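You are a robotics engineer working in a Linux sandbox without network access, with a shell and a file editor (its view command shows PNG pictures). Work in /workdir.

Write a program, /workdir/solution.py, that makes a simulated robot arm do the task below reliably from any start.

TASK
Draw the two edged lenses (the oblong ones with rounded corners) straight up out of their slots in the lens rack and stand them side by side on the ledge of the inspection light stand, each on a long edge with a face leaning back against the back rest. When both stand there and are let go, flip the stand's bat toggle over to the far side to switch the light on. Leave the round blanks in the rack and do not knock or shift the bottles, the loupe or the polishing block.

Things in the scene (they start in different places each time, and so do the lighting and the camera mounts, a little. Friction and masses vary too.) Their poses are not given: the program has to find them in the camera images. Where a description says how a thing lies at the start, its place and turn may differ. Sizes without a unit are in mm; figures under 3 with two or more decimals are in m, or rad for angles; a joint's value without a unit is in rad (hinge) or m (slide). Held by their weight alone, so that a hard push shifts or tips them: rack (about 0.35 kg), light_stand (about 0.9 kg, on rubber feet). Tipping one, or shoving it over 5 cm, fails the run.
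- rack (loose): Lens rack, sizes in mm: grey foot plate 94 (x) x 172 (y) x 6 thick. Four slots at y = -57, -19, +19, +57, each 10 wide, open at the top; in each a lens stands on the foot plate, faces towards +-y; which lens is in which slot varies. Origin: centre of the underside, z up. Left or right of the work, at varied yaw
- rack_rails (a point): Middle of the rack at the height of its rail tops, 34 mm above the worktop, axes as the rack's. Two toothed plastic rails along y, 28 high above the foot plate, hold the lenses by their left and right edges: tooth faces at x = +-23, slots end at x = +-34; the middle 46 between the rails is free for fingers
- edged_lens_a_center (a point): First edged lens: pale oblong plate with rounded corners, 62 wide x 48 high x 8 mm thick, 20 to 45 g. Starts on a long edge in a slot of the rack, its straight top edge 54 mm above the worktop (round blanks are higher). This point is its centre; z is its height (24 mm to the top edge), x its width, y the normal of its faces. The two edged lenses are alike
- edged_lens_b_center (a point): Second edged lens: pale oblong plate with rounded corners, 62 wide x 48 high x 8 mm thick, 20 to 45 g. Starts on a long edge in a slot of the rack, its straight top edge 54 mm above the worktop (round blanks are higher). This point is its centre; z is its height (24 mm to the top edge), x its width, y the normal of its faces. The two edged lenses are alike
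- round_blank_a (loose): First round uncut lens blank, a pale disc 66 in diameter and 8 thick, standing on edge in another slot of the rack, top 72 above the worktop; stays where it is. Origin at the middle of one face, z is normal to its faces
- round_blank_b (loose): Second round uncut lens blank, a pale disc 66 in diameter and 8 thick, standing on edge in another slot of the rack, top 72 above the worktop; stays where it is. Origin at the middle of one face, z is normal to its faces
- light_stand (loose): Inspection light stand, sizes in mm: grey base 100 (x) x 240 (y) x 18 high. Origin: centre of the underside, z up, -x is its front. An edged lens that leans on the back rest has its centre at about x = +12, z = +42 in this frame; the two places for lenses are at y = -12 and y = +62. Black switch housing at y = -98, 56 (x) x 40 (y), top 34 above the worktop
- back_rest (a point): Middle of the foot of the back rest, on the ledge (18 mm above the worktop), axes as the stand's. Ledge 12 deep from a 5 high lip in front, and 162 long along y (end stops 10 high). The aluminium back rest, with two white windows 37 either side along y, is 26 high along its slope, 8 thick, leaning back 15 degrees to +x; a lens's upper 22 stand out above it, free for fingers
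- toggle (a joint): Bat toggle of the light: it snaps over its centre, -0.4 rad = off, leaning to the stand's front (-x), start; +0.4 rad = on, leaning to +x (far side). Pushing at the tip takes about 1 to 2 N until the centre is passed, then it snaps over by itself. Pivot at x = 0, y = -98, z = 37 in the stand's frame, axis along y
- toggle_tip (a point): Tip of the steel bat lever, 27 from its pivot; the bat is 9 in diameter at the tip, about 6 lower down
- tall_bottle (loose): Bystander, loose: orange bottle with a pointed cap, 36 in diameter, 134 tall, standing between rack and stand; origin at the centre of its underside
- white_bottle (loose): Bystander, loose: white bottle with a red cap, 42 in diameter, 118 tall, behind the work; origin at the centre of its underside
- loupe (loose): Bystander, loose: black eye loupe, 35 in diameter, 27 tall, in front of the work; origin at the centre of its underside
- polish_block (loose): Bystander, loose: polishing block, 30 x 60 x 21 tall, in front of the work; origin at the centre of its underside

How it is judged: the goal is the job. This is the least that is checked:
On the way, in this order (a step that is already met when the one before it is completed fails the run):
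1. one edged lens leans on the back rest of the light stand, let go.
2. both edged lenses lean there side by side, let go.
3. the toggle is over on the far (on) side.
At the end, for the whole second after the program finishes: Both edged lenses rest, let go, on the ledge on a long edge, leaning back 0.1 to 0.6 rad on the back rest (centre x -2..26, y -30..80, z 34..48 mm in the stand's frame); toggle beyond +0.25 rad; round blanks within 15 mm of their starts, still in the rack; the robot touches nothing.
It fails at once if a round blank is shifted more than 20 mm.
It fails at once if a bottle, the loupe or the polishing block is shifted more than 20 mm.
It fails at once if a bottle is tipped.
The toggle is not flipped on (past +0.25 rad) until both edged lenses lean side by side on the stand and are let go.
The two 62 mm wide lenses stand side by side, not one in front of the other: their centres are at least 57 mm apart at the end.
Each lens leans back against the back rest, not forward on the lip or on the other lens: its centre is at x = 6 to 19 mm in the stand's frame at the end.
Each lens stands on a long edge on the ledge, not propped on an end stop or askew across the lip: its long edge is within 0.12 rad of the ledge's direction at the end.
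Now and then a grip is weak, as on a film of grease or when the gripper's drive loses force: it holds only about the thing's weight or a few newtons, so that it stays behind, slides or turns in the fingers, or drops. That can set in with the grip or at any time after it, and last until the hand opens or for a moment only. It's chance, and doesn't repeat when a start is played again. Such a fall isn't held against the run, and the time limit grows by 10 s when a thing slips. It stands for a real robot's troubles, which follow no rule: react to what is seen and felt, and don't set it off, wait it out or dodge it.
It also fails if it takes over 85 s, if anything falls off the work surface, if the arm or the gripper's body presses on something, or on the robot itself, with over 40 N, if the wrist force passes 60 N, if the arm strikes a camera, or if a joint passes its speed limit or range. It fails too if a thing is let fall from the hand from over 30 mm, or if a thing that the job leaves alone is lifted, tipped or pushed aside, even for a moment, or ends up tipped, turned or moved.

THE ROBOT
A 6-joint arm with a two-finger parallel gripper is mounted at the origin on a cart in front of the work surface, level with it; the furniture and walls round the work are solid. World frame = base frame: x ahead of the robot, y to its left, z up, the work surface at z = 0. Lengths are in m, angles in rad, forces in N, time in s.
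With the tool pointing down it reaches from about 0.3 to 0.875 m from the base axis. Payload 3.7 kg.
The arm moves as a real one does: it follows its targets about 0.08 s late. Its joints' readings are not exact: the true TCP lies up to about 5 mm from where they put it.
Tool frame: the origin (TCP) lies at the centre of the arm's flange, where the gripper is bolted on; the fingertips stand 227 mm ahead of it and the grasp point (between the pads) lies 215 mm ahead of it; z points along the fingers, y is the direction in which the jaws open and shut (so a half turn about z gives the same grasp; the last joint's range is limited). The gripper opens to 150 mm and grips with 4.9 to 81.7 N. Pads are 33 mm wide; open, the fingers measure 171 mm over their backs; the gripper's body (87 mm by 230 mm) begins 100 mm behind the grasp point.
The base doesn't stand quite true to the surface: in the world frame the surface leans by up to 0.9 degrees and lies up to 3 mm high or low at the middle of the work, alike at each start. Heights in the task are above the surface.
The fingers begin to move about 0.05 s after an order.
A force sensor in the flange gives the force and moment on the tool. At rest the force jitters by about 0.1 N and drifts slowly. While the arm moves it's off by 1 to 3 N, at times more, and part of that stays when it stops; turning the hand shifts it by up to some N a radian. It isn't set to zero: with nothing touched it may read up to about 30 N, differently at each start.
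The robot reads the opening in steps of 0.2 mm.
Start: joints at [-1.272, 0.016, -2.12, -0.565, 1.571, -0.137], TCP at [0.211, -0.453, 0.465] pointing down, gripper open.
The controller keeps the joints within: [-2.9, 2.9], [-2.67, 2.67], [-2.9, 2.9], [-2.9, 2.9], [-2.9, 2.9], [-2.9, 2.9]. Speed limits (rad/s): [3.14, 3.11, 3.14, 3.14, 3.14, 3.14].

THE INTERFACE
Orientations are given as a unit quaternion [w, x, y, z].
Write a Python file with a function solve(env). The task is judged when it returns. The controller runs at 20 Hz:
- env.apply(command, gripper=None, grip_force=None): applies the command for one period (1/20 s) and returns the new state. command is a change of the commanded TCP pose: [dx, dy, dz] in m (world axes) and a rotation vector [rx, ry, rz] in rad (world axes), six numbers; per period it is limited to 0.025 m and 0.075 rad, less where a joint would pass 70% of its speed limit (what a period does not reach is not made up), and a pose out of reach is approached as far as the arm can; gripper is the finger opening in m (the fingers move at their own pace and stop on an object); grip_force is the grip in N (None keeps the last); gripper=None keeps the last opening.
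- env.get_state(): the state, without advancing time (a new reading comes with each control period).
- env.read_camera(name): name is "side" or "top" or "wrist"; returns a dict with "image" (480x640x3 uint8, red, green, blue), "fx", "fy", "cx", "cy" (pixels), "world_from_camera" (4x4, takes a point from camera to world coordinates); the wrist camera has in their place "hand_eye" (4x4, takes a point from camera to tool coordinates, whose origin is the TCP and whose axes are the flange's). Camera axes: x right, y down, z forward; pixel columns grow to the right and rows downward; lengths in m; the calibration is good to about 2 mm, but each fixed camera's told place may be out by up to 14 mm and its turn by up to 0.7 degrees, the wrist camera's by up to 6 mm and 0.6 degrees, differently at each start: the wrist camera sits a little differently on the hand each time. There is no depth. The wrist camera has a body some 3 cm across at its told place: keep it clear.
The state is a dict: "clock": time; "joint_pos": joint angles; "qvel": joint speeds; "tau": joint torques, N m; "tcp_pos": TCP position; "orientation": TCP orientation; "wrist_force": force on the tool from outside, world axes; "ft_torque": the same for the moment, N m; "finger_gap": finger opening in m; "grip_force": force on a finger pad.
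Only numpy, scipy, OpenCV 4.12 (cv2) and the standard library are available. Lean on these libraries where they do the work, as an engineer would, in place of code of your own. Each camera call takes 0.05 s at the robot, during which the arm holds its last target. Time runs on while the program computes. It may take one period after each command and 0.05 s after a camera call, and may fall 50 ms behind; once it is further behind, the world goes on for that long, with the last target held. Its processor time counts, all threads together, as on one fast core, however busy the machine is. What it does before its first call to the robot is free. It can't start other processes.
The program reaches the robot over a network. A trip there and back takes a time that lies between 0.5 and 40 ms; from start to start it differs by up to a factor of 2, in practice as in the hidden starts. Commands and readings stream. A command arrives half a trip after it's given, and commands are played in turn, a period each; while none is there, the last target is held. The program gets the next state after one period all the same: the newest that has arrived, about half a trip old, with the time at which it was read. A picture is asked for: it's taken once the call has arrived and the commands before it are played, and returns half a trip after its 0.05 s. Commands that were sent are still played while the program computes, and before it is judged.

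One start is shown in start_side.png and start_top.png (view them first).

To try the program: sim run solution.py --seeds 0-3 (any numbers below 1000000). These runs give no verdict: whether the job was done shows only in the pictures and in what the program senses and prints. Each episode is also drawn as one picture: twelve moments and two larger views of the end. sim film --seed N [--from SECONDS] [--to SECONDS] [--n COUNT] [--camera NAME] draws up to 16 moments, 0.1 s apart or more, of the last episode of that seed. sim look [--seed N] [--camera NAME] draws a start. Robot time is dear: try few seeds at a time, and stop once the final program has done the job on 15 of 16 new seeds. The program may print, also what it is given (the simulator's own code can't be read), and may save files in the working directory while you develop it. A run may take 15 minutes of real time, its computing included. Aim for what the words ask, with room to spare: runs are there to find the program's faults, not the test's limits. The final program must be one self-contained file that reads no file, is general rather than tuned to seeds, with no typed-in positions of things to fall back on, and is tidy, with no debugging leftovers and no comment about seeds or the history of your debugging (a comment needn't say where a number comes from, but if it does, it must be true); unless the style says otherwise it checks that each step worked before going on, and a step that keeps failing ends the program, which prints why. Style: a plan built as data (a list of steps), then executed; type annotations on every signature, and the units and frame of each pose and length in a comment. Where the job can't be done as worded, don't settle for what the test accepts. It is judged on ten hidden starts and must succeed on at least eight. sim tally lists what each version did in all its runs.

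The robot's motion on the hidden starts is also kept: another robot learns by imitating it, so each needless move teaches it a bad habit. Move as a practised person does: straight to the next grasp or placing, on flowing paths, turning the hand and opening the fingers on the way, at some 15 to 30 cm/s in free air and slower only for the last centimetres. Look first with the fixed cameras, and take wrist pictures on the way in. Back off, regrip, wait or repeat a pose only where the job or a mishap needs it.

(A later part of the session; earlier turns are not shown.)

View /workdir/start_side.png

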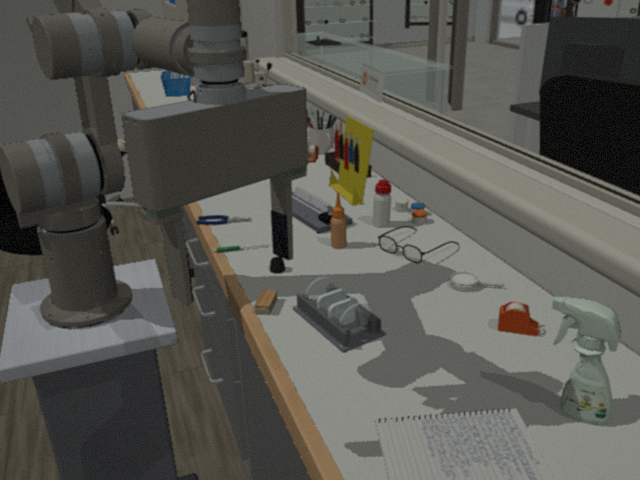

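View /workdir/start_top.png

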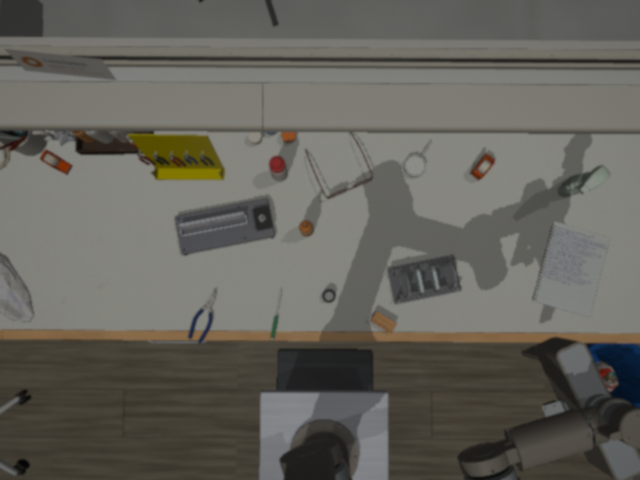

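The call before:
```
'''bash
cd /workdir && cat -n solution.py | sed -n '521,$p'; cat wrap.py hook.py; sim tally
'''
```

```text
   521	            return state["wrist_force"][2] > free + TOUCH
   522	
   523	        if not self.follow(left=0.25, until=touches):
   524	            self.glide(raised(self.goal, -depth), CREEP, ramp=0.25)
   525	            self.follow(until=touches)
   526	
   527	    def close_on(self, width: float) -> None:
   528	        """Close the fingers and check that they hold something of this width (m)."""
   529	        self.opening = 0.0
   530	        for count in range(30):
   531	            self.step()
   532	            if count >= 3 and self.states[-2]["finger_gap"] - self.state["finger_gap"] < 0.0005:
   533	                break
   534	        if abs(self.state["finger_gap"] - width) > 0.0025:
   535	            raise StepFailed("there is no lens between the fingers")
   536	        self.holding = True
   537	
   538	    def let_go(self, opening: float) -> None:
   539	        """Order an opening (m) and go on once the pads have left the lens."""
   540	        free = min(self.state["finger_gap"] + 0.001, opening - 0.001)
   541	        self.holding, self.opening = False, opening
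   542	        for _ in range(10):
   543	            if self.state["finger_gap"] > free:
   544	                break
   545	            self.step()
   546	
   547	    def cross_to(self, goal: Array, height: float) -> None:
   548	        """Go over to above a hand pose in the world, with the fingertips at `height` (m, world z)."""
   549	        if self.goal[2, 3] < height - 0.01:
   550	            if norm((goal - self.goal)[:2, 3]) < 0.012 and norm(rotvec(inv(goal) @ self.goal)) < 0.1:
   551	                return
   552	            self.glide(raised(self.goal, height - self.goal[2, 3]), FAST)
   553	            self.follow(left=0.35)
   554	        self.glide(raised(goal, height - goal[2, 3]), FAST)
   555	        self.follow(left=0.35)
   556	
   557	    def lower_to(self, goal: Array, slow: float) -> None:
   558	        """Start down to a hand pose in the world, slowly for the last `slow` m."""
   559	        if self.goal[2, 3] > goal[2, 3] + slow:
   560	            self.glide(raised(goal, slow), FAST)
   561	            self.follow(left=0.3)
   562	        self.glide(goal, NEAR, ramp=0.3)
   563	
   564	    def back_off(self) -> None:
   565	        """Stop, open the hand and rise clear of the lenses' tops."""
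   566	        self.halt()
   567	        self.let_go(max(OPEN, self.state["finger_gap"] + 0.01))
   568	        self.glide(raised(self.goal, max(0.0, 0.09 - self.goal[2, 3])), FAST)
   569	        self.follow()
   570	
   571	    def shoot(self) -> tuple[dict, Array, float]:
   572	        """A wrist picture, with the tool in the world and the opening (m) at its exposure."""
   573	        shot = self.env.read_camera("wrist")
   574	        self.states.append(self.env.get_state())
   575	        recent = list({state["clock"]: state for state in self.states[-4:]}.values())
   576	        now = tool_pose(self.state)
   577	        if len(recent) < 3:
   578	            return shot, now, self.state["finger_gap"]
   579	        offsets = [inv(now) @ tool_pose(state) for state in recent]
   580	        track = [[*offset[:3, 3], *rotvec(offset), state["finger_gap"]]
   581	                 for offset, state in zip(offsets, recent)]
   582	        then = CubicSpline([state["clock"] for state in recent], track)(self.state["clock"] - 0.058)
   583	        return shot, now @ pose(then[:3], then[3:6]), float(then[6])
   584	
   585	    def handiest(self, world_frame: Array, options: Sequence[Array]) -> Array:
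   586	        """Of some hand poses in a frame, the one with the least turn that the last joint allows."""
   587	        now = tool_pose(self.state)
   588	
   589	        def cost(option: Array) -> float:
   590	            goal = world_frame @ option @ inv(TOOL_HAND)
   591	            swing = np.arctan2(goal[1, 3], goal[0, 3]) - np.arctan2(now[1, 3], now[0, 3])
   592	            turn = np.angle(np.exp(1j * (heading(goal) - heading(now))))
   593	            return abs(turn) + 10 * max(0.0, abs(self.state["joint_pos"][5] + swing - turn) - 2.4)
   594	
   595	        return min(options, key=cost)
   596	
   597	    def slanted(self, world_frame: Array, turn: Vector) -> Array:
   598	        """Hand at a frame's origin, jaws along its y, tilted from straight down by `turn` (rad)."""
   599	        down = pose(turn=turn) @ DOWN
   600	        return self.handiest(world_frame, (down, down @ HALF_TURN))
   601	
   602	
   603	# ---------------------------------------------------------------- the job
   604	
   605	@dataclass
   606	class Thing:
   607	    """The rack or the stand, and what is known of its place."""
   608	    name: str
   609	    shape: list[Box]
   610	    pose: Array = field(default_factory=lambda: np.eye(4))  # in the world
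   611	    sighted: bool = False  # by the wrist camera
   612	
   613	    def under(self, points: Array) -> Array:
   614	        """Whether its foot is under each point (m, world)."""
   615	        return (abs(moved(inv(self.pose @ self.shape[0].cube), points)[..., :2]) < 1.05).all(axis=-1)
   616	
   617	
   618	def in_slot(slot: float) -> Array:
   619	    """An edged lens in a slot (m, rack y), in the rack frame."""
   620	    return pose((0, slot, 0.006 + HALF_HEIGHT))
   621	
   622	
   623	def on_ledge(place: float) -> Array:
   624	    """An edged lens upright at a place (m, stand y), in the stand frame; its y is to the front."""
   625	    return pose((LEDGE[0], place, LEDGE[1] + HALF_HEIGHT), (0, 0, np.pi / 2))
   626	
   627	
   628	class Job:
   629	    """The steps, and what they have learnt about the scene."""
   630	
   631	    def __init__(self, env: Any) -> None:
   632	        self.env, self.arm = env, Arm(env)
   633	        self.rack, self.stand = Thing("rack", RACK), Thing("light stand", list(STAND))
   634	        self.top: Picture | None = None  # the scene at the start
   635	        self.hand_eye = np.eye(4)  # wrist camera in the tool frame
   636	        self.finger_views: list[tuple[Picture, Outline]] = []
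   637	        self.merit: dict[float, float] = {}  # per slot (m, rack y): evidence for an edged lens
   638	        self.slot = 0.0  # m, rack y of the lens being worked on
   639	        self.placed: list[float] = []  # m, stand y of the lenses that are done
   640	        self.lens_hand = np.eye(4)  # hand in the frame of the held lens
   641	
   642	    # ---- looking
   643	
   644	    def snap(self) -> Picture:
   645	        """Take a wrist picture; the first two also set the camera's pose from the fingers."""
   646	        shot, world_tool, gap = self.arm.shoot()
   647	        picture = Picture(shot, world_tool)
   648	        if len(self.finger_views) < 2:
   649	            told = np.array(shot["hand_eye"])
   650	            self.finger_views.append((picture, finger_outline(gap, told[:3, 3])))
   651	            found, _ = fit_pose(self.finger_views, inv(told), [0.003] * 3 + [0.006] * 3,
   652	                                (18, 12, 8, 4, 2.5, 2))
   653	            self.hand_eye = inv(found)
   654	        picture.world_camera = world_tool @ self.hand_eye
   655	        for block in gripper_blocks(gap):
   656	            picture.cover(inv(self.hand_eye) @ block.cube)
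   657	        if self.arm.holding:
   658	            camera_lens = inv(self.hand_eye) @ TOOL_HAND @ inv(self.lens_hand)
   659	            picture.cover(camera_lens @ box((-34, 34), (-5, 5), (-26, 26)).cube)
   660	        return picture
   661	
   662	    def locate(self, thing: Thing) -> Picture:
   663	        """Correct a thing's pose from a wrist picture; the arm moves on meanwhile."""
   664	        picture = self.snap()
   665	        self.arm.step()
   666	        guess = inv(picture.world_camera) @ thing.pose
   667	        reach = 16 if thing.sighted else 60  # px
   668	        guess = picture.slide(guess, picture.outline(guess, thing.shape), reach)
   669	        found, agree = fit_pose([(picture, picture.outline(guess, thing.shape))], guess,
   670	                                (0.005, 0.005, 0.003, 0.003, 0.003, 0.03), (6, 4, 2.5, 2))
   671	        if agree < 0.4:
   672	            thing.sighted = False
   673	            raise StepFailed(f"the {thing.name} is not where it was expected")
   674	        thing.pose, thing.sighted = picture.world_camera @ found, True
   675	        return picture
   676	
   677	    def ledge_match(self, picture: Picture, places: Array, leans: Array,
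   678	                    stance: Array = np.eye(4)) -> tuple[float, float]:
   679	        """Best match of a lens on the ledge over places (m, stand y) and leans (rad); its place.
   680	
   681	        `stance` is the lens in the frame of one that stands on a long edge.
   682	        """
   683	        foot = pose((0, -0.004, -HALF_HEIGHT))  # the bottom edge at the back, in the lens's frame
   684	        tips = np.array([foot @ pose((0, slip, 0), (lean, 0, 0)) @ inv(foot) @ stance
   685	                         for lean in leans for slip in (-0.002, 0, 0.002)])
   686	        lenses = self.stand.pose @ np.array([on_ledge(place) for place in places])[:, None] @ tips
   687	        scores = lens_match(picture, lenses.reshape(-1, 4, 4), stance[0, :3])
   688	        scores = scores.reshape(len(places), -1).max(axis=1)
   689	        return float(scores.max()), float(places[scores.argmax()])
   690	
   691	    def choose_slot(self) -> float:
   692	        """Of the likeliest slots (m, rack y) for the lenses still to do, the nearest to the stand."""
   693	        slots = sorted(self.merit, key=self.merit.get)[len(self.placed) - 2:]
   694	        stand_in_rack = inv(self.rack.pose) @ self.stand.pose
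   695	        return min(slots, key=lambda slot: abs(slot - stand_in_rack[1, 3]))
   696	
   697	    # ---- moving
   698	
   699	    def come_down(self, thing: Thing, thing_hand: Array, slow: float) -> Picture:
   700	        """Start down to a hand pose in a thing's frame, slowly and looking for the last `slow` m."""
   701	        self.arm.lower_to(thing.pose @ thing_hand, slow)
   702	        self.arm.follow(left=slow / NEAR - 0.15)
   703	        picture = self.locate(thing)
   704	        self.arm.glide(thing.pose @ thing_hand, NEAR, ramp=0.25)
   705	        return picture
   706	
   707	    def grip_and_lift(self) -> None:
   708	        """Finish the way down, close on a lens's faces and lift it; grip anew if the grip gives way."""
   709	        arm = self.arm
   710	        gripping = arm.goal
   711	        arm.follow(left=0.05)
   712	        for _ in range(TRIES):
   713	            arm.close_on(THICKNESS)
   714	            arm.glide(raised(gripping, 0.035), 0.12, ramp=0.25)
   715	            if not arm.follow(left=0.25, until=lambda state: state["grip_force"] < GRIP / 2):
   716	                return
   717	            print("The grip gave way; gripping again.")
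   718	            arm.glide(gripping, NEAR, ramp=0.15)
   719	            arm.follow()
   720	            arm.let_go(0.016)
   721	        raise StepFailed("the grip keeps giving way")
   722	
   723	    # ---- steps
   724	
   725	    def survey(self) -> None:
   726	        """Find the stand, the rack and the edged lenses in the top camera's picture."""
   727	        shot = self.env.read_camera("top")
   728	        top = self.top = Picture(shot, np.array(shot["world_from_camera"]))
   729	        self.snap()
   730	        self.stand.pose = find_slab(top, STAND[0], np.radians(range(-48, 49, 4)), dark=STAND[1])
   731	        self.rack.pose = find_slab(top, RACK[0], np.radians(range(-90, 90, 4)), avoid=self.stand.pose)
   732	        for slot in SLOTS:
   733	            levels = rim_levels(top, self.rack.pose @ in_slot(slot), np.linspace(-0.002, 0.002, 5))
   734	            self.merit[slot] = 2 * float(levels.mean(axis=1).max())
   735	
   736	    def draw(self) -> None:
   737	        """Grip the next edged lens by its faces and draw it up out of its slot."""
   738	        arm, rack = self.arm, self.rack
   739	        self.slot = self.choose_slot()
   740	        self.lens_hand = GRIP_POINT @ arm.slanted(rack.pose @ in_slot(self.slot), (0, -SLANT, 0))
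   741	        arm.opening = OPEN
   742	        arm.cross_to(rack.pose @ in_slot(self.slot) @ self.lens_hand, TRAVEL)
   743	        if not rack.sighted:
   744	            before = rack.pose[:2, 3]
   745	            picture = self.locate(rack)
   746	            if not self.stand.sighted:
   747	                top_error = pose((*(rack.pose[:2, 3] - before), 0))
   748	                self.stand.pose = top_error @ self.stand.pose
   749	                self.top.world_camera = top_error @ self.top.world_camera
   750	            for slot in self.merit:
   751	                self.merit[slot] += rim_match(picture, rack.pose @ in_slot(slot))
   752	            self.slot = self.choose_slot()
   753	        picture = self.come_down(rack, in_slot(self.slot) @ self.lens_hand, slow=0.055)
   754	        self.merit[self.slot] += 2 * min(0.0, rim_match(picture, rack.pose @ in_slot(self.slot)) - 0.5)
   755	        if self.choose_slot() != self.slot:
   756	            raise StepFailed("this slot does not seem to hold an edged lens")
   757	        self.grip_and_lift()
   758	
   759	    def set_down(self, place: float) -> None:
   760	        """Carry the held lens to a place (m, stand y) and stand it upright on the ledge."""
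   761	        arm, stand = self.arm, self.stand
   762	        self.lens_hand = arm.handiest(stand.pose @ on_ledge(place),
   763	                                      (self.lens_hand, HALF_TURN @ self.lens_hand))
   764	        seated = on_ledge(place) @ self.lens_hand
   765	        arm.cross_to(stand.pose @ seated, CARRY)
   766	        if not stand.sighted:
   767	            self.locate(stand)
   768	        self.come_down(stand, pose((0, 0, 0.005)) @ seated, slow=0.065)
   769	        arm.touch_down(0.009)
   770	        arm.let_go(0.02)
   771	
   772	    def tip_back(self, place: float) -> None:
   773	        """Tip the lens at a place (m, stand y) onto the back rest with the front finger."""
   774	        arm, stand = self.arm, self.stand
   775	        lens = stand.pose @ on_ledge(place)
   776	        pushed = lens @ pose((0, -0.0165, 0.001)) @ GRIP_POINT @ arm.slanted(lens, (-SLANT, 0, 0))
   777	        arm.glide(pushed, 0.05, ramp=0.25)
   778	        arm.follow()
   779	        arm.glide(raised(pushed, 0.045), 0.2, ramp=0.25)
   780	        arm.follow(left=0.2)
   781	
   782	    def confirm(self, place: float) -> None:
   783	        """See that a lens leans on the back rest at a place (m, stand y), and count it as done."""
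   784	        places = place + np.linspace(-PLACE_PLAY, PLACE_PLAY, 9)
   785	        if self.ledge_match(self.snap(), places, LEANING)[0] < LENS_SEEN:
   786	            raise StepFailed("it is not seen leaning on the back rest")
   787	        del self.merit[self.slot]
   788	        self.placed.append(place)
< truncated lines 269-392 >
...  if score < LENS_FOUND:
   913	            return None
   914	        if best == leaning and abs(found - self.place) < PLACE_PLAY:
   915	            return "leaning"
   916	        lens = on_ledge(found)
   917	        grip_point = pose((0, 0, 0.014 if best == on_end else 0)) @ GRIP_POINT
   918	        job.lens_hand = grip_point @ arm.slanted(stand.pose @ lens, (0, 0, 0))
   919	        arm.opening = 0.056
   920	        arm.cross_to(stand.pose @ lens @ job.lens_hand, TRAVEL)
   921	        job.come_down(stand, lens @ job.lens_hand, slow=0.055)
   922	        job.grip_and_lift()
   923	        if best != on_end:
   924	            return "held"
   925	        foot = self.free_spot() @ pose((0.03, 0, 0.001), (0, -0.35, 0)) @ ACROSS
   926	        self.put_down(foot, pose((0, 0, HALF_HEIGHT)) @ job.lens_hand, 0.05)
   927	        return self.look_on_worktop(arm.goal)
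   928	
   929	    def look_on_worktop(self, near: Array) -> str | None:
   930	        """If the lens lies flat near a pose in the world, stand it up and take it; its stage."""
   931	        for _ in range(3):
   932	            lying = self.find_flat(near)
   933	            if lying is None:
   934	                return None
   935	            if self.room_at(lying) > 0.008:
   936	                self.stand_up(lying)
   937	                return "held"
   938	            self.move_flat(lying)
   939	            near = self.arm.goal
   940	        raise StepFailed("there is no room to stand the lens up")
   941	
   942	    def find_flat(self, near: Array) -> Array | None:
   943	        """Look for a flat lens: a frame in the world under its centre, x along its width, z up."""
   944	        job, arm = self.job, self.arm
   945	        yaw = heading(arm.goal)
   946	        nudges = np.array([pose((x, y, 0), (0, 0, 25 * turn))
   947	                           for x, y, turn in itertools.product((-0.0015, 0, 0.0015), repeat=3)])
   948	        for behind in (0.07, 0.27, -0.13):  # m, of the hand along the tool's x
   949	            x, y = near[:2, 3] - behind * np.array([np.cos(yaw), np.sin(yaw)])
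   950	            arm.cross_to(pose((np.clip(x, 0.34, 0.62), np.clip(y, -0.4, 0.4), 0), (0, 0, yaw)) @ DOWN, 0.24)
   951	            arm.follow()
   952	            picture = job.snap()
   953	            eye, finds = picture.world_camera[:3, 3], [(0.55, None)]
   954	            for face in flat_lens_guesses(picture, raised(self.worktop(*near[:2, 3], 0), THICKNESS)):
   955	                centre = face[:3, 3]
   956	                on_base = centre + (eye - centre) * 0.02 / (eye[2] - centre[2])
   957	                if job.stand.under(on_base):
   958	                    face[:3, 3] = on_base
   959	                was_there = norm(self.obstacles.clutter[:, :2] - face[:2, 3], axis=1) < 0.015
   960	                if (job.rack.under(centre) or not 0.3 < centre[0] < 0.68 or was_there.sum() > 20
   961	                        or norm(face[:3, 3] - moved(job.stand.pose, TOGGLE)) < 0.03):
   962	                    continue
   963	                for _ in range(4):
   964	                    scores = lens_match(picture, face @ nudges @ pose((0, 0, -THICKNESS / 2)) @ FLAT)
   965	                    face = face @ nudges[scores.argmax()]
   966	                finds.append((scores.max(), raised(face, -THICKNESS)))
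   967	            print("flat", [(round(a, 2), b is not None and np.round(b[:3, 3], 3)) for a, b in finds])
   968	            lying = max(finds, key=lambda find: find[0])[1]
   969	            if lying is not None:
   970	                return lying
   971	        return None
   972	
   973	    def room_at(self, lying: Array) -> float:
   974	        """Room (m) for rolling the hand sideways over a lens that lies on this frame in the world."""
   975	        x, y, z = lying[:3, 3]
   976	        if abs(np.sin(heading(lying) - np.arctan2(y, x))) > 0.4 or not 0.38 < x < 0.6:
   977	            return 0.0
   978	        return min(self.obstacles.clearance(lying @ pose((0, 0, 0.002), (roll, 0, 0)) @ ACROSS @ DOWN, 0.08)
   979	                   for roll in (-np.pi / 4, 0, np.pi / 4))
   980	
   981	    def free_spot(self) -> Array:
   982	        """A roomy frame on the worktop near the hand, its x pointing away from the robot."""
   983	        spots = [self.worktop(x, y, np.arctan2(y, x))
   984	                 for x in np.arange(0.4, 0.59, 0.03) for y in np.arange(-0.39, 0.4, 0.03)]
   985	        return max(spots, key=lambda spot: min(self.room_at(spot), 0.035)
   986	                   - 0.03 * norm((spot - self.arm.goal)[:2, 3]))
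   987	
   988	    def put_down(self, foot: Array, foot_hand: Array, opening: float) -> None:
   989	        """Carry the held lens to a frame in the world, given the hand in it, and let go (m)."""
   990	        arm = self.arm
   991	        goal = foot @ arm.handiest(foot, (foot_hand, HALF_TURN @ foot_hand))
   992	        arm.cross_to(goal, CARRY)
   993	        arm.lower_to(raised(goal, 0.008), slow=0.03)
   994	        arm.touch_down(0.014)
   995	        arm.let_go(opening)
   996	
   997	    def take_flat(self, goal: Array, width: float) -> None:
   998	        """Grip a flat lens across `width` (m), with the hand in the world just above its support."""
   999	        arm = self.arm
  1000	        arm.opening = width + 0.016
  1001	        arm.cross_to(goal, TRAVEL)
  1002	        arm.lower_to(raised(goal, 0.005), slow=0.03)
  1003	        arm.touch_down(0.009)
  1004	        arm.glide(raised(tool_pose(arm.state) @ TOOL_HAND, 0.001), NEAR, ramp=0.15)
  1005	        arm.follow()
  1006	        arm.close_on(width)
  1007	
  1008	    def move_flat(self, lying: Array) -> None:
  1009	        """Take a flat lens from above and lay it where there is room to stand it up."""
  1010	        arm = self.arm
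  1011	        grips = [(turn @ pose((along, 0, 0.001)) @ arm.slanted(lying @ turn, (0, 0, 0)), width)
  1012	                 for turn, width in ((np.eye(4), 2 * HALF_HEIGHT), (ACROSS, WIDTH))
  1013	                 for along in (0, -0.009, 0.009, -0.016, 0.016)]
  1014	        rooms = [min(self.obstacles.clearance(lying @ hand, width + 0.016), 0.005) for hand, width in grips]
  1015	        if max(rooms) < 0.001:
  1016	            raise LensLost("there is no room for the fingers around the lens")
  1017	        hand, width = grips[int(np.argmax(rooms))]
  1018	        self.take_flat(lying @ hand, width)
  1019	        self.put_down(self.free_spot(), hand, width + 0.016)
  1020	
  1021	    def stand_up(self, lying: Array) -> None:
  1022	        """Take a flat lens by its ends, roll it upright, set it down, and grip it by its faces."""
  1023	        job, arm = self.job, self.arm
  1024	        flat = lying @ pose((0, 0, THICKNESS / 2)) @ FLAT
  1025	        grip = arm.handiest(flat, (END_GRIP, END_GRIP @ HALF_TURN))
  1026	        self.take_flat(flat @ grip, WIDTH)
  1027	        upright = lying @ pose((0, 0, HALF_HEIGHT))
  1028	        arm.glide(raised(arm.goal, 0.04), 0.12)
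  1029	        arm.follow(left=0.25)
  1030	        arm.glide(raised(upright, 0.03) @ grip, FAST)
  1031	        arm.follow(left=0.1)
  1032	        arm.glide(raised(upright, 0.005) @ grip, NEAR)
  1033	        arm.touch_down(0.011)
  1034	        arm.let_go(WIDTH + 0.02)
  1035	        job.lens_hand = GRIP_POINT @ arm.slanted(upright, (0, 0, 0))
  1036	        arm.cross_to(upright @ job.lens_hand, 0.1)
  1037	        arm.opening = 0.036
  1038	        arm.follow()
  1039	        arm.lower_to(upright @ job.lens_hand, slow=0.04)
  1040	        job.grip_and_lift()
  1041	
  1042	
  1043	# ---------------------------------------------------------------- the plan
  1044	
  1045	class Step(NamedTuple):
  1046	    """One entry of the plan."""
  1047	    name: str
  1048	    action: Callable[..., None]
  1049	    arguments: tuple = ()
  1050	    place: float | None = None  # m, stand y that this step's lens is meant for
  1051	    stage: str = ""  # where that lens is when the step begins
  1052	
  1053	
  1054	PLAN = [
  1055	    Step("look at the scene", Job.survey),
  1056	    *(step for which, place in (("first", 0.062), ("second", -0.012)) for step in (
  1057	        Step(f"draw the {which} lens", Job.draw, (), place, "in rack"),
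  1058	        Step(f"set the {which} lens down", Job.set_down, (place,), place, "held"),
  1059	        Step(f"tip the {which} lens back", Job.tip_back, (place,), place, "upright"),
  1060	        Step(f"confirm the {which} lens", Job.confirm, (place,), place, "leaning"))),
  1061	    Step("switch the light on", Job.switch_on),
  1062	]
  1063	
  1064	
  1065	def solve(env: Any) -> None:
  1066	    """Carry out the plan; after a mishap, go on from the step that fits where the lens is."""
  1067	    job = Job(env)
  1068	    index, failures, astray = 0, Counter(), False
  1069	    while index < len(PLAN):
  1070	        step = PLAN[index]
  1071	        try:
  1072	            if astray:
  1073	                stage = Rescue(job, step.place).run()
  1074	                index = [(other.place, other.stage) for other in PLAN].index((step.place, stage))
  1075	            else:
  1076	                step.action(job, *step.arguments)
  1077	                index += 1
  1078	            astray = False
  1079	        except StepFailed as why:
  1080	            failures[step.place] += 1
  1081	            print(f"Could not {step.name}: {why}.")
  1082	            job.arm.back_off()
  1083	            if failures[step.place] >= TRIES or isinstance(why, LensLost):
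  1084	                print("Giving up.")
  1085	                return
  1086	            astray = step.place is not None
  1087	    print("Both lenses lean on the back rest and the light is on.")

# ---- dev logging wrapper
import pickle as _pk, time as _tm, traceback as _tb
_solve = solve
class _Env:
    def __init__(s, e): s.e=e; s.log=[]; s.shots=[]; s.ev=[]
    def get_state(s): return s.e.get_state()
    def apply(s, c, gripper=None, grip_force=None):
        if 'HOOK' in globals(): gripper,grip_force=HOOK(s,gripper,grip_force)
        st=s.e.apply(c, gripper=gripper, grip_force=grip_force); s.log.append((st,np.array(c),gripper,grip_force)); return st
    def read_camera(s, n):
        c=s.e.read_camera(n); s.shots.append((n,len(s.log),s.e.get_state(),c)); return c
_E=None;_J=None
def _trace(cls,name,fmt):
    f=getattr(cls,name)
    def g(self,*a,**k):
        global _J
        if cls is Job: _J=self
        b=fmt(self,a,None,True)
        r=f(self,*a,**k); fmt(self,a,(r,b),False); return r
    setattr(cls,name,g)
_S=set()
def _SEEN(t):
    r=t.name in _S;_S.add(t.name);return r
def _loc(self,a,r,pre):
    if pre: return a[0].pose.copy()
    d=inv(r[1])@a[0].pose
    (abs(d[:3,3]).max()>(.03 if not _SEEN(a[0]) else .003) or _AG[-1]<.65) and print('  %.2f %s d=%s r=%s agree=%.2f'%(self.arm.state['clock'],a[0].name,np.round(d[:3,3]*1000,1),np.round(rotvec(d)*1000),_AG[-1]))
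def _snap(self,a,r,pre):
    if not pre: _E.ev.append(dict(t=self.arm.state['clock'],pic=r[0],k=len(_E.shots)-1,rack=self.rack.pose.copy(),stand=self.stand.pose.copy(),he=self.hand_eye.copy()))
_trace(Job,'locate',_loc);_trace(Job,'snap',_snap)
def _tr(n):
    f=globals()[n]
    def g(*a):
        r=f(*a);print('    ',n,round(r,2));return r
    globals()[n]=g
_tr('ball_match')
_rm=rim_match;_RM=[]
def rim_match(*a):
    r=_rm(*a);_RM.append(round(r,2));return r
_trace(Job,'ledge_match',lambda s,a,r,pre: pre or print('     ledge',len(a[2]),np.round(r[0],3)))
_trace(Arm,'let_go',lambda s,a,r,pre: pre and print('     let go %.2f'%s.state['clock'],np.round((inv(_J.stand.pose)@tool_pose(s.state)@TOOL_HAND)[:3,3]*1000,1),'dF %.1f'%(s.state['wrist_force'][2]-s.states[-8]['wrist_force'][2])))
_AG=[];_fp=fit_pose
def fit_pose(*a,**k):
    r=_fp(*a,**k);_AG.append(r[1]);return r
def solve(env):
    global _E
    _E=_Env(env)
    try: _solve(_E)
    except Exception: print(_tb.format_exc())
    L=[l[0] for l in _E.log];odd=[(round(s['clock'],2),round(s['finger_gap']*1000,1),round(s['grip_force'],1)) for i,(s,l) in enumerate(zip(L,_E.log)) if i>8 and all(k[2]==0 for k in _E.log[i-7:i+1]) and .001<s['finger_gap']<.0085 and abs(s['grip_force']-l[3])>.5]
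    print('rims',_RM,'merit',np.round(list(_J.merit.values()),2))
    if odd: print('ODD GRIP',odd[:2],odd[3:12:2],odd[-1:],len(odd))
    ev=[dict(e,pic=None,wc=e['pic'].world_camera,clear=e['pic'].clear>0) for e in _E.ev]
    top=[c for n,_,_,c in _E.shots if n=='top'][0]
    name='%04d_%d'%(int(abs(np.array(top['world_from_camera'])[0,3])*1e6)%10000,_tm.time_ns()//1000%100000)
    print('saved',name,'stand',np.round(_J.stand.pose[:2,3],3),round(heading(_J.stand.pose),2),'rack',np.round(_J.rack.pose[:2,3],3),round(heading(_J.rack.pose),2),'q6max %.2f'%max(abs(l[0]['joint_pos'][5]) for l in _E.log))
    _pk.dump(dict(log=_E.log,shots=_E.shots,ev=ev,rack=_J.rack.pose,stand=_J.stand.pose),open('/workdir/data/r_%s.pkl'%name,'wb'))

import os as _os
_H=dict(n=0,k=0)
def _pickdelay():
    f='/workdir/data/hookq';v=open(f).read().split();open(f,'w').write(' '.join(v[1:]));print('HOOK delay',v[0]);return float(v[0])
def HOOK(e,g,f):
    if 'd' not in _H: _H['d']=_pickdelay()
    if _H['n'] or (e.log and e.log[-1][0]['grip_force']>5):
        _H['n']+=1
        if 0<=_H['n']-_H['d']*20<4: return .0095,f
    return g,f
version 1, probe0.py: 2 runs, on seeds 0-1; peak wrist force 0 N, highest fall 0 mm, largest shift of a thing to be left alone 2 mm
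version 2, probe1.py: 2 runs, on seeds 0,2; peak wrist force 2 N, highest fall 0 mm, largest shift of a thing to be left alone 1 mm
version 3, probe2.py: 1 runs, on seeds 3; peak wrist force 17 N, highest fall 0 mm, largest shift of a thing to be left alone 7 mm
version 4, dev.py: 2 runs, on seeds 0-1; peak wrist force 39 N, highest fall 0 mm, largest shift of a thing to be left alone 1 mm
version 5, probe3.py: 1 runs, on seeds 1; peak wrist force 32 N, highest fall 0 mm, largest shift of a thing to be left alone 1 mm
version 6, dev.py: 2 runs, on seeds 1,9; peak wrist force 15 N, highest fall 0 mm, largest shift of a thing to be left alone 2 mm
version 7, dev.py: 6 runs, on seeds 200-205; peak wrist force 14 N, highest fall 0 mm, largest shift of a thing to be left alone 2 mm
version 8, dev.py: 3 runs, on seeds 206-208; peak wrist force 3 N, highest fall 98 mm, largest shift of a thing to be left alone 5 mm
version 9, dev.py: 2 runs, on seeds 206,208; peak wrist force 12 N, highest fall 53 mm, largest shift of a thing to be left alone 1 mm
version 10, dev.py: 2 runs, on seeds 208-209; peak wrist force 3 N, highest fall 112 mm, largest shift of a thing to be left alone 1 mm
version 11, dev.py: 8 runs, on seeds 210-217; peak wrist force 13 N, highest fall 0 mm, largest shift of a thing to be left alone 2 mm
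version 12, dev.py: 2 runs, on seeds 207,209; peak wrist force 9 N, highest fall 100 mm, largest shift of a thing to be left alone 2 mm
The program as it stands hasn't run.
```

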